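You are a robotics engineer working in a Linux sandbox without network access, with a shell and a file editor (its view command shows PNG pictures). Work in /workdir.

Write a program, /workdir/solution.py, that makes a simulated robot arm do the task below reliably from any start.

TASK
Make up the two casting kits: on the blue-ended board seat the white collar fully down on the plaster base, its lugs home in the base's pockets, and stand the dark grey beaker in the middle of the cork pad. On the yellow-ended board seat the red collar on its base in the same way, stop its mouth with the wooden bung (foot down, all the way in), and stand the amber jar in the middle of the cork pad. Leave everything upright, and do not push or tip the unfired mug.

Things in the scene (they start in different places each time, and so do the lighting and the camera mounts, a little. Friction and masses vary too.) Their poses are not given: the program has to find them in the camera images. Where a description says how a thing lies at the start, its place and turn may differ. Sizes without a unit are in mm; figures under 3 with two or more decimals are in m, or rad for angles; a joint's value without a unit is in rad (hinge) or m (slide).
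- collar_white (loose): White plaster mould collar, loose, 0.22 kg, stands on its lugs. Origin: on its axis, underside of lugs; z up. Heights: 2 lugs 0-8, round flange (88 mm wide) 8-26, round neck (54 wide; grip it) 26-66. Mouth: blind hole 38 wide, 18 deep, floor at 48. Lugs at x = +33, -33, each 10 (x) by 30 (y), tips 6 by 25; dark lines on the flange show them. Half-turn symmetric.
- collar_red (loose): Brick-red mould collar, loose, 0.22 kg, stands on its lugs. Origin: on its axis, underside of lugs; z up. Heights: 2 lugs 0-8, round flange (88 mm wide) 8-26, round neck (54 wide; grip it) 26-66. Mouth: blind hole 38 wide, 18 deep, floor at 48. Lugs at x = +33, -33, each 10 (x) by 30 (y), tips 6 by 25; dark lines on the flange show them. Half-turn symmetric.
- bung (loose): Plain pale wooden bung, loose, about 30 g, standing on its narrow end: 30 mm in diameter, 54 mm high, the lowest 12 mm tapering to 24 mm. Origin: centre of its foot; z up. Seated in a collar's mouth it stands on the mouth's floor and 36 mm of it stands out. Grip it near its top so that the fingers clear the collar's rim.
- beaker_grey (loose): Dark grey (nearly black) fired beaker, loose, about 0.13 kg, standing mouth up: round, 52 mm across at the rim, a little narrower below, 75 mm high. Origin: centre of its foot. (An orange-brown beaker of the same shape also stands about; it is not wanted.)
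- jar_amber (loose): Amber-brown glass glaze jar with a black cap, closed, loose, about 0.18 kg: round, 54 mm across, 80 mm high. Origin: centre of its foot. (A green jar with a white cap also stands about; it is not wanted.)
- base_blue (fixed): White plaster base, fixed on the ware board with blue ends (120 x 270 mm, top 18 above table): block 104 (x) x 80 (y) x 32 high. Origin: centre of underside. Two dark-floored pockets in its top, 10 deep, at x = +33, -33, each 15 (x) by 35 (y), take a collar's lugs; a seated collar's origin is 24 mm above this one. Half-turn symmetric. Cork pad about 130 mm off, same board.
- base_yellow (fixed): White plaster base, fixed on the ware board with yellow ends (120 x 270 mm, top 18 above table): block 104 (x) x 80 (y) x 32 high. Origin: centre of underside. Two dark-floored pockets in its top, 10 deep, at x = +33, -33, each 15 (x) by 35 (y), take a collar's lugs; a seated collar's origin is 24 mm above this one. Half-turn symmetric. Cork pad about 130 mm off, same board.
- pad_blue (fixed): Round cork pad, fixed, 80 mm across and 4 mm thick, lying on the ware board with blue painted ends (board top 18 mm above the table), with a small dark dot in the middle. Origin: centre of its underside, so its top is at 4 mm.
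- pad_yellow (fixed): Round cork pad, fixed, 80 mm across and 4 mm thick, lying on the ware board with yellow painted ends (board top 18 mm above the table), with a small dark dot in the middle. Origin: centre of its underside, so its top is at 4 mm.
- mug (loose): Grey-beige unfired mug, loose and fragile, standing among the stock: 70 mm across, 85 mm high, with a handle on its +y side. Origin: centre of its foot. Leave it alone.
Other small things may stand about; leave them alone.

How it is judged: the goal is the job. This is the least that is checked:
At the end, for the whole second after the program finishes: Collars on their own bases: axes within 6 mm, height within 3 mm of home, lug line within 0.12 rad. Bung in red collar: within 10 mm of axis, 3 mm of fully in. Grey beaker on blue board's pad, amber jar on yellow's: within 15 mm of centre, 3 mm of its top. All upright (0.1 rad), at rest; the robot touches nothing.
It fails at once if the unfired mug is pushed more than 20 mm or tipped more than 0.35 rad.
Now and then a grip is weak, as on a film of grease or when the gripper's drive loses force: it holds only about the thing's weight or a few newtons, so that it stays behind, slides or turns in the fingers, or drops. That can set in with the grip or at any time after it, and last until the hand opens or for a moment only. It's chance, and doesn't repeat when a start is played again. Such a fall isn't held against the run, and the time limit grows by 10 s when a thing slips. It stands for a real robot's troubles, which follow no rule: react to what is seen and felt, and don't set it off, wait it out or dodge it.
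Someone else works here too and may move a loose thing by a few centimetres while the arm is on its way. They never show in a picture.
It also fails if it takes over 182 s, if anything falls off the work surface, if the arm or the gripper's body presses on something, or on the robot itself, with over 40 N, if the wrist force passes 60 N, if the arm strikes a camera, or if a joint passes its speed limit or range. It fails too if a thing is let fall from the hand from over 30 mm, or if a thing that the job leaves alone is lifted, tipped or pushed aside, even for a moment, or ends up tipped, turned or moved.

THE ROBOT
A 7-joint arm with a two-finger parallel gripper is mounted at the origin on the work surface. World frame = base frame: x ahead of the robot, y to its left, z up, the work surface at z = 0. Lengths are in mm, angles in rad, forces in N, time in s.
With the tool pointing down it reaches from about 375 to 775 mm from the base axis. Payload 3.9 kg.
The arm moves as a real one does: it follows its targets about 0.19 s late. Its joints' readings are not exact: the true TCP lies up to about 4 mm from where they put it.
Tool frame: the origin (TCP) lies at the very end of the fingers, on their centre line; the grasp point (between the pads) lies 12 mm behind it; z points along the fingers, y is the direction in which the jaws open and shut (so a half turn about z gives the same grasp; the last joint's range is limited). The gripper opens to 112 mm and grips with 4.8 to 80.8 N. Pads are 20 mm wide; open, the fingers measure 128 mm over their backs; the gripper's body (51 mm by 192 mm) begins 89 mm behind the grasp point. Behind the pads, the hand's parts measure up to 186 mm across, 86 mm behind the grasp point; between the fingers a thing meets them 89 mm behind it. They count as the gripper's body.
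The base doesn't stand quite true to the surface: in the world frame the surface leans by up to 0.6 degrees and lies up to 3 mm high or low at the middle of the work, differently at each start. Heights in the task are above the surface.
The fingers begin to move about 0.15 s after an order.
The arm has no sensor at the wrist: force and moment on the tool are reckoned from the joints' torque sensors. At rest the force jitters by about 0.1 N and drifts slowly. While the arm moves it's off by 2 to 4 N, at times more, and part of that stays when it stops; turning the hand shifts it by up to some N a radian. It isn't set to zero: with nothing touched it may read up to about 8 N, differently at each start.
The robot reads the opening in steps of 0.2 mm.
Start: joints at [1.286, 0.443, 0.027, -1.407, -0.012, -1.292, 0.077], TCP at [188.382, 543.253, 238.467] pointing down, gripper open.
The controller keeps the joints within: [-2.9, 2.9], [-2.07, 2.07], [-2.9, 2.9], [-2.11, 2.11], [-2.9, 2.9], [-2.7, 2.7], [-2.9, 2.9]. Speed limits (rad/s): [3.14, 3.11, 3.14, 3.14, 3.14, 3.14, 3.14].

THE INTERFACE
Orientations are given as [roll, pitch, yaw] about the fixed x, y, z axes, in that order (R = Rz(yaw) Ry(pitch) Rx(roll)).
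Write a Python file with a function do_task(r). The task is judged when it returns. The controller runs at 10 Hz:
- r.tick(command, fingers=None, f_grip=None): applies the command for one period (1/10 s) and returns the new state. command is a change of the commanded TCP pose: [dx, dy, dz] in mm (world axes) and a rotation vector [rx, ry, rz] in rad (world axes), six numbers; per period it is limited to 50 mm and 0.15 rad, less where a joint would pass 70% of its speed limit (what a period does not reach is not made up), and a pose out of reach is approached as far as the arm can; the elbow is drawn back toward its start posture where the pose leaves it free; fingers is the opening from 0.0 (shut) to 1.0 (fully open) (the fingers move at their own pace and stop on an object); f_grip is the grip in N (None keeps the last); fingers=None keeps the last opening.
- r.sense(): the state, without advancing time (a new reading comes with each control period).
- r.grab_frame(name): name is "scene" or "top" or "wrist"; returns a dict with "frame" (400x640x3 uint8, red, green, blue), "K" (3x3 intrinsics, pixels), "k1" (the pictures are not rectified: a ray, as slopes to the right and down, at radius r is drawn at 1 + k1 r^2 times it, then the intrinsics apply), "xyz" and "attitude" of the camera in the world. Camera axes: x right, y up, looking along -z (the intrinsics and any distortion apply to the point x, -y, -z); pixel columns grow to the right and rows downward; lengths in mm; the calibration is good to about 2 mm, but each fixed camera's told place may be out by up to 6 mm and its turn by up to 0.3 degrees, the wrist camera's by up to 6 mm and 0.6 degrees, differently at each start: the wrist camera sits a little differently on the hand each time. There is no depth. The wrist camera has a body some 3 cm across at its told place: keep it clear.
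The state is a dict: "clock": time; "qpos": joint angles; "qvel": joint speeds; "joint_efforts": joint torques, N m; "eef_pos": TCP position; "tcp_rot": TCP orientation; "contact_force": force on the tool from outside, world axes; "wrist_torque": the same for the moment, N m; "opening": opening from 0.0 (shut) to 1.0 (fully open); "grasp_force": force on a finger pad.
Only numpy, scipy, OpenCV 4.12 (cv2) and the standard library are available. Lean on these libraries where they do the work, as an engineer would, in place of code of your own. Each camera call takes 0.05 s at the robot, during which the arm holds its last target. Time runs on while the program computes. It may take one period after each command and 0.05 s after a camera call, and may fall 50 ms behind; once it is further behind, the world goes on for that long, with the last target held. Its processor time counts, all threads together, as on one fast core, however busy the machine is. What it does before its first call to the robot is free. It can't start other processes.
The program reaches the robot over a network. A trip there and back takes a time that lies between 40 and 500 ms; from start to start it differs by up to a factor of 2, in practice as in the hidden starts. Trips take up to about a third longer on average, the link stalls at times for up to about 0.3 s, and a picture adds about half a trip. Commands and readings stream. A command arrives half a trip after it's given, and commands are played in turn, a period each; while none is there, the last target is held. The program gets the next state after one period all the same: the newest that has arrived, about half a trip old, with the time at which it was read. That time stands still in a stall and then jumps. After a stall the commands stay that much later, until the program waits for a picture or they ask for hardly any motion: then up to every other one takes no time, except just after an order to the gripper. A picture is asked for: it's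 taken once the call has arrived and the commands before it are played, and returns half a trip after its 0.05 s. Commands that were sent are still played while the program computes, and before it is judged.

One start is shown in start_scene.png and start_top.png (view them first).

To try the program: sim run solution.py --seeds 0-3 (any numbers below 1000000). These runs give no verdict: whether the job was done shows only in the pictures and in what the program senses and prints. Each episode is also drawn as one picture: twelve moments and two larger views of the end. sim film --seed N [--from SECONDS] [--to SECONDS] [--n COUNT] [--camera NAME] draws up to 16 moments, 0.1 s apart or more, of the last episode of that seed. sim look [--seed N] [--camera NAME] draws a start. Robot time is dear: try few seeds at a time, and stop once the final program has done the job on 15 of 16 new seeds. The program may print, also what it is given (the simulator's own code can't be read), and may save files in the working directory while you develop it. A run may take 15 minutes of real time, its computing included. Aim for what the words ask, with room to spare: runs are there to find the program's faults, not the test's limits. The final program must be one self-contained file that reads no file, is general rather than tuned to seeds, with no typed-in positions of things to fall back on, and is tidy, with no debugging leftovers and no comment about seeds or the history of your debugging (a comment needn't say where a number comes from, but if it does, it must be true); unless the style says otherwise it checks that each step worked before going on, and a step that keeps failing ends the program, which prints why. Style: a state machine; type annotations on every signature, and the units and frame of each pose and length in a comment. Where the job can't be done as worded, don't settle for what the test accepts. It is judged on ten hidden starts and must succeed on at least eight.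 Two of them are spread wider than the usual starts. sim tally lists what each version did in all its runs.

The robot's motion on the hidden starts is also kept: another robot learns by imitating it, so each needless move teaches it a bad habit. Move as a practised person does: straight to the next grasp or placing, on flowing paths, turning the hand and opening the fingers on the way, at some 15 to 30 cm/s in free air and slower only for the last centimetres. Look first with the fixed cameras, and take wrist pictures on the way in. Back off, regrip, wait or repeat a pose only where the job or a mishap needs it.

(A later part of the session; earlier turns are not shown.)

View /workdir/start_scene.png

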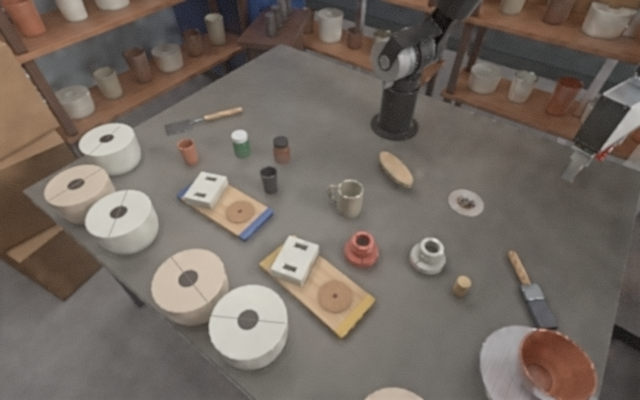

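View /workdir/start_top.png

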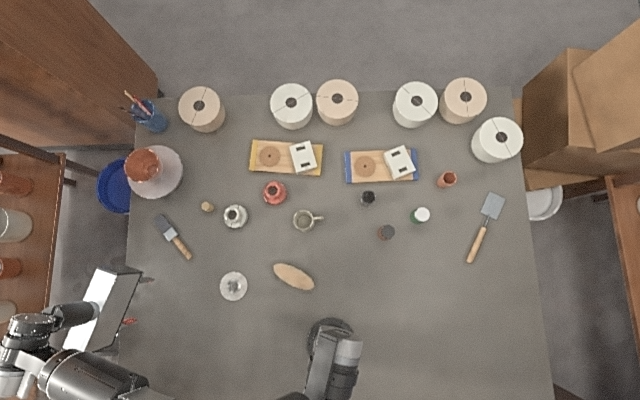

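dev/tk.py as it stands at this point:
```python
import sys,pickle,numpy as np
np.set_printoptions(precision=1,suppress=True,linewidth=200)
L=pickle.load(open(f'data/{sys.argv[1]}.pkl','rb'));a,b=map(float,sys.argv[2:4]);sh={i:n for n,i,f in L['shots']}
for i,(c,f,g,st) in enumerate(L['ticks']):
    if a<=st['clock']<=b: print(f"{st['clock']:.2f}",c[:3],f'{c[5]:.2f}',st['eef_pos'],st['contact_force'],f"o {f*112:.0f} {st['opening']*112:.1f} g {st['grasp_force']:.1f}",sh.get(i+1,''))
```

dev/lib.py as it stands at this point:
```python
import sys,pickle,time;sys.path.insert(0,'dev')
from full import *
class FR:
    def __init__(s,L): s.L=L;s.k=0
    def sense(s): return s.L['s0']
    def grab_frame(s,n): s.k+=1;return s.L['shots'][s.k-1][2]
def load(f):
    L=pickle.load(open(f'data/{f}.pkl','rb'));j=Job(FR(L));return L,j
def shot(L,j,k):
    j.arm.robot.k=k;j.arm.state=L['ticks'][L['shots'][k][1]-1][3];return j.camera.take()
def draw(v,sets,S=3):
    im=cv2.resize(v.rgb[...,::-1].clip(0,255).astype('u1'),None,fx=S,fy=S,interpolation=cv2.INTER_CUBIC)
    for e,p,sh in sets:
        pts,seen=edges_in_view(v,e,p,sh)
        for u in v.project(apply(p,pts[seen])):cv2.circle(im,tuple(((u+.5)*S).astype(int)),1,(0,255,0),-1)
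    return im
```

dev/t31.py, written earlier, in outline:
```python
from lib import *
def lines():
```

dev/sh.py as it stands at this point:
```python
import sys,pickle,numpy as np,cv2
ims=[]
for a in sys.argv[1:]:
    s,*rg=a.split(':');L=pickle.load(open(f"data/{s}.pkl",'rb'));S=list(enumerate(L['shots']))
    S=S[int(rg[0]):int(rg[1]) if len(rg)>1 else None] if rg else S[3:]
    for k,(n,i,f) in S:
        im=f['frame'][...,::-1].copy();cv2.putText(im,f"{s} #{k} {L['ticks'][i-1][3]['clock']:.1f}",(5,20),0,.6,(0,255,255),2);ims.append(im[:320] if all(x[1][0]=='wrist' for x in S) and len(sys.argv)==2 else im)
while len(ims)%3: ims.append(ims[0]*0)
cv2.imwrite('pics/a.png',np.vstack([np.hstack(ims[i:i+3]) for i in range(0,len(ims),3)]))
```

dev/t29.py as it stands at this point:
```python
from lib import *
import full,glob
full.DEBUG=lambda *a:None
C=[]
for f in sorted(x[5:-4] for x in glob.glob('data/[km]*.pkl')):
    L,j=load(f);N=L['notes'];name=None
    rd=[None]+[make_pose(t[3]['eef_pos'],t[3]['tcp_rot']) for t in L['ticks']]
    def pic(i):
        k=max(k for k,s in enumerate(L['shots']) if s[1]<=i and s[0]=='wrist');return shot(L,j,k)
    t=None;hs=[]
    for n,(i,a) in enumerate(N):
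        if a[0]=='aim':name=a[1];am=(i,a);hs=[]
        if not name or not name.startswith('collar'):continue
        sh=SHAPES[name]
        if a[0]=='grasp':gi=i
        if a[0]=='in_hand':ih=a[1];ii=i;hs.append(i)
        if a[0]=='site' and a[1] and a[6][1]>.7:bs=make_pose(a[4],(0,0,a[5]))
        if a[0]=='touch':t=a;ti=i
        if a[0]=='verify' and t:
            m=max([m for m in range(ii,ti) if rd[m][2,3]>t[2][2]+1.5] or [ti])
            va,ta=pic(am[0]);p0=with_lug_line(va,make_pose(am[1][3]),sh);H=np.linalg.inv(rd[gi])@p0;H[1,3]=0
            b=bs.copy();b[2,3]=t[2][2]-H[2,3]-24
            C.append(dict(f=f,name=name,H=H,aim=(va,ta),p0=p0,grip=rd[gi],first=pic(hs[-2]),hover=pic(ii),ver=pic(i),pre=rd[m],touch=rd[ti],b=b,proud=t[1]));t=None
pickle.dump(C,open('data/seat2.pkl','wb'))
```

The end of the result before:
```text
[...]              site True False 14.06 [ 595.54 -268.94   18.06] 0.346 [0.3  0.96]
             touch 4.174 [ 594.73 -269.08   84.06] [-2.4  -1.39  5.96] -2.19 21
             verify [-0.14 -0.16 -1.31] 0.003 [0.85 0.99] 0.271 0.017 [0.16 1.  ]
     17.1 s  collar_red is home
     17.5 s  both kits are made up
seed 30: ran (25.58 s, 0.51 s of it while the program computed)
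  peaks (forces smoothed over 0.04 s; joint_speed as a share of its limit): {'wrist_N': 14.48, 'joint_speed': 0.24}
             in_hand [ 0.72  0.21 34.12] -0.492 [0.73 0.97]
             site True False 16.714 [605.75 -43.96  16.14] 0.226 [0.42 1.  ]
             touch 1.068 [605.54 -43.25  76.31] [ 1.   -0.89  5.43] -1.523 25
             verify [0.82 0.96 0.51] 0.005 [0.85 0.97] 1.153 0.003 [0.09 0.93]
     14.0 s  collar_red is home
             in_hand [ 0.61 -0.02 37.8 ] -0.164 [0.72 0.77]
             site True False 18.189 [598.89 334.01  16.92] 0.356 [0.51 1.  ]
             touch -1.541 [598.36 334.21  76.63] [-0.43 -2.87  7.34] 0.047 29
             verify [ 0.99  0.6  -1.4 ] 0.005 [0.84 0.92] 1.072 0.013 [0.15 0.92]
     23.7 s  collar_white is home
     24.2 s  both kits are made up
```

```bash
cd /workdir && python3 dev/tk.py n101 13.6 15.5; python3 dev/tk.py m101 13.4 14.4;  sed -i "s#data/\[km\]\*.pkl#data/[kmn]*.pkl#; s/first=pic(hs\[-2\])/first=pic(hs[0])/" dev/t29.py && python3 dev/t29.py && cat > dev/t35.py <<'EOF'
from lib import *
from t31 import model
C=pickle.load(open('data/seat2.pkl','rb'))
for name in('collar_white','collar_red'):
  for k in('now','neck','all'):
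    R=[]
    for c in C:
      if c['name']!=name:continue
      sh=SHAPES[name];v,tcp=c['first'];e=model(name,k);ex=tcp@c['H']
      f=[fit_edges(v,e,raised(ex,-s),flat(1.5,3,.003),4,sh) for s in(0,8,16)];f0=fit_edges(v,e,ex,flat(2,.01),7,sh)
      R.append((ex[2,3]-f[0].pose[2,3],f[0].support,f0.support,max(x.support for x in f[1:] if ex[2,3]-x.pose[2,3]>5.5)-f0.support if any(ex[2,3]-x.pose[2,3]>5.5 for x in f[1:]) else -1))
    R=np.array(R);print(name,k,'slid',R[:,0].round(0),'\n   support fixed',np.sort(R[:,2])[:5],'gain of false slide',np.sort(R[:,3])[-4:])
EOF
python3 dev/t35.py; python3 dev/sh.py n19:3:6 n22:3:5 n101:6:7
```

View /workdir/pics/a.png

```text
13.72 [-2.9  2.  -7.4] -0.01 [500.7 269.3 107.8] [ 5.  -4.4 -1.6] o 84 83.8 g 0.0 
13.82 [  0.7   0.  -12. ] 0.00 [497.6 271.1 104.6] [ 4.8 -5.2 -1.9] o 84 84.1 g 0.0 
13.92 [  0.3   0.  -15.9] 0.00 [496.1 272.  101.4] [ 5.5 -6.2 -0.8] o 84 84.1 g 0.0 
14.02 [  0.    0.  -15.9] 0.00 [495.8 272.9  94.3] [ 7.5 -5.  -0. ] o 84 84.1 g 0.0 
14.12 [  0.   0. -12.] 0.00 [495.5 272.1  78.9] [ 7.1 -4.3 -0. ] o 84 84.1 g 0.0 
14.22 [ 0.  0. -4.] 0.00 [494.9 271.3  64.1] [ 6.3 -5.5 -1.5] o 84 84.1 g 0.0 
14.32 [0.  0.  0.8] 0.00 [494.2 271.2  50. ] [ 6.9 -4.6 -1.7] o 0 84.1 g 0.0 
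14.42 [0. 0. 0.] 0.00 [492.7 272.8  40.7] [ 6.2 -6.7 -0.4] o 0 84.1 g 0.0 
14.52 [0. 0. 0.] 0.00 [492.3 273.8  37.1] [ 5.1 -6.  -0.3] o 0 79.8 g 0.0 
14.62 [0. 0. 0.] 0.00 [492.8 273.7  36.4] [ 5.4 -5.1  0.6] o 0 68.4 g 0.0 
14.72 [0. 0. 0.] 0.00 [493.  273.5  36.2] [ 4.9 -5.8  0.4] o 0 56.1 g 0.0 
14.82 [0. 0. 0.] 0.00 [493.  273.4  36.1] [ 2.9 -5.4  8.1] o 0 53.5 g 14.0 
14.92 [0.  0.  3.9] 0.00 [493.1 273.4  36. ] [ 1.1 -5.9 12.6] o 0 53.5 g 14.0 
15.02 [ 0.   0.  11.8] 0.00 [493.2 273.2  35.8] [ 5.1 -5.2  1.1] o 0 53.8 g 4.0 
15.11 [ 0.   0.  19.6] 0.00 [493.4 273.   35.7] [ 5.7 -5.5  1.3] o 0 53.8 g 3.8 
15.22 [ 0.   0.  22.6] 0.00 [490.1 270.4  39. ] [ 4.9 -6.1 -2.8] o 0 53.8 g 3.8 
15.32 [ 0.   0.  22.6] 0.00 [490.  270.1  53.2] [ 6.1 -6.8 -2.8] o 0 52.6 g 3.5 
15.42 [ 0.9 -3.6 22.6] 0.00 [491.2 270.9  73.1] [ 6.2 -3.9 -2.1] o 0 41.0 g 0.0 
13.42 [0. 0. 0.] 0.00 [492.2 273.6  37. ] [ 7.2 -5.1 -1.2] o 0 79.8 g 0.0 
13.52 [0. 0. 0.] 0.00 [492.6 274.   36.5] [ 7.2 -5.5 -0.8] o 0 68.4 g 0.0 
13.61 [0. 0. 0.] 0.00 [492.9 273.7  36.3] [ 7.1 -4.9 -0.9] o 0 57.1 g 0.0 
13.70 [0. 0. 0.] 0.00 [492.9 273.5  36.2] [ 5.7 -4.6  5.7] o 0 53.5 g 14.0 
13.81 [0.  0.  3.9] 0.00 [493.  273.5  36.2] [ 4.3 -5.  10.1] o 0 53.5 g 14.0 
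13.91 [ 0.   0.  11.7] 0.00 [493.  273.4  35.9] [ 6.7 -4.9 -0.4] o 0 53.5 g 13.0 
14.01 [ 0.   0.  19.5] 0.00 [493.2 273.1  35.9] [ 8.8 -4.2 -1.5] o 0 53.5 g 13.0 
14.11 [ 0.   0.  22.5] 0.00 [489.9 270.6  39.3] [ 6.7 -5.3 -3.9] o 0 53.5 g 13.0 
14.21 [ 0.   0.  22.5] 0.00 [489.8 270.2  53.4] [ 6.5 -5.3 -3.4] o 0 52.3 g 12.9 
14.32 [ 1.  -3.6 22.5] 0.00 [491.3 271.1  75.1] [ 6.9 -4.5 -2. ] o 0 37.4 g 0.0 
collar_white now slid [ 0.  1.  0.  2.  0. -0. -1.  1.  0. -0.  2. -3. -1.  0.  1.  0.  5.  1.  1. -1.] 
   support fixed [0.6  0.61 0.62 0.62 0.63] gain of false slide [-0.32  0.05  0.07  0.2 ]
collar_white neck slid [ 0.  1. -0.  2. -0.  0. -1.  1.  0. -0.  2. -3. -1.  1.  1.  0.  3.  1.  1. -1.] 
   support fixed [0.54 0.61 0.61 0.65 0.66] gain of false slide [-0.26 -0.24 -0.23 -0.22]
collar_white all slid [ 1.  2.  1.  4.  2.  1. -1.  4.  3.  1.  6. -3.  1.  5.  2.  1.  5.  1.  1.  0.] 
   support fixed [0.47 0.52 0.55 0.58 0.58] gain of false slide [-0.13  0.14  0.17  0.17]
collar_red now slid [ 1.  0.  0.  3.  2.  1.  0.  1.  2.  0.  2.  2.  1.  2.  1.  3.  1.  2. -0. -1.] 
   support fixed [0.73 0.85 0.86 0.87 0.87] gain of false slide [-1.   -1.   -1.    0.02]
collar_red neck slid [ 1. -0. -1.  3.  2.  1.  0.  1.  1. -1.  2.  2.  1.  3.  1.  1.  1.  2. -1. -1.] 
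   support fixed [0.72 0.74 0.74 0.77 0.78] gain of false slide [-0.13 -0.12 -0.09 -0.07]
collar_red all slid [ 2.  2.  1.  1.  2.  0.  0.  3.  1. -0.  1.  2.  1.  3.  0.  2.  1.  1.  0. -1.] 
   support fixed [0.65 0.66 0.67 0.67 0.68] gain of false slide [-0.05 -0.04  0.03  0.06]
```

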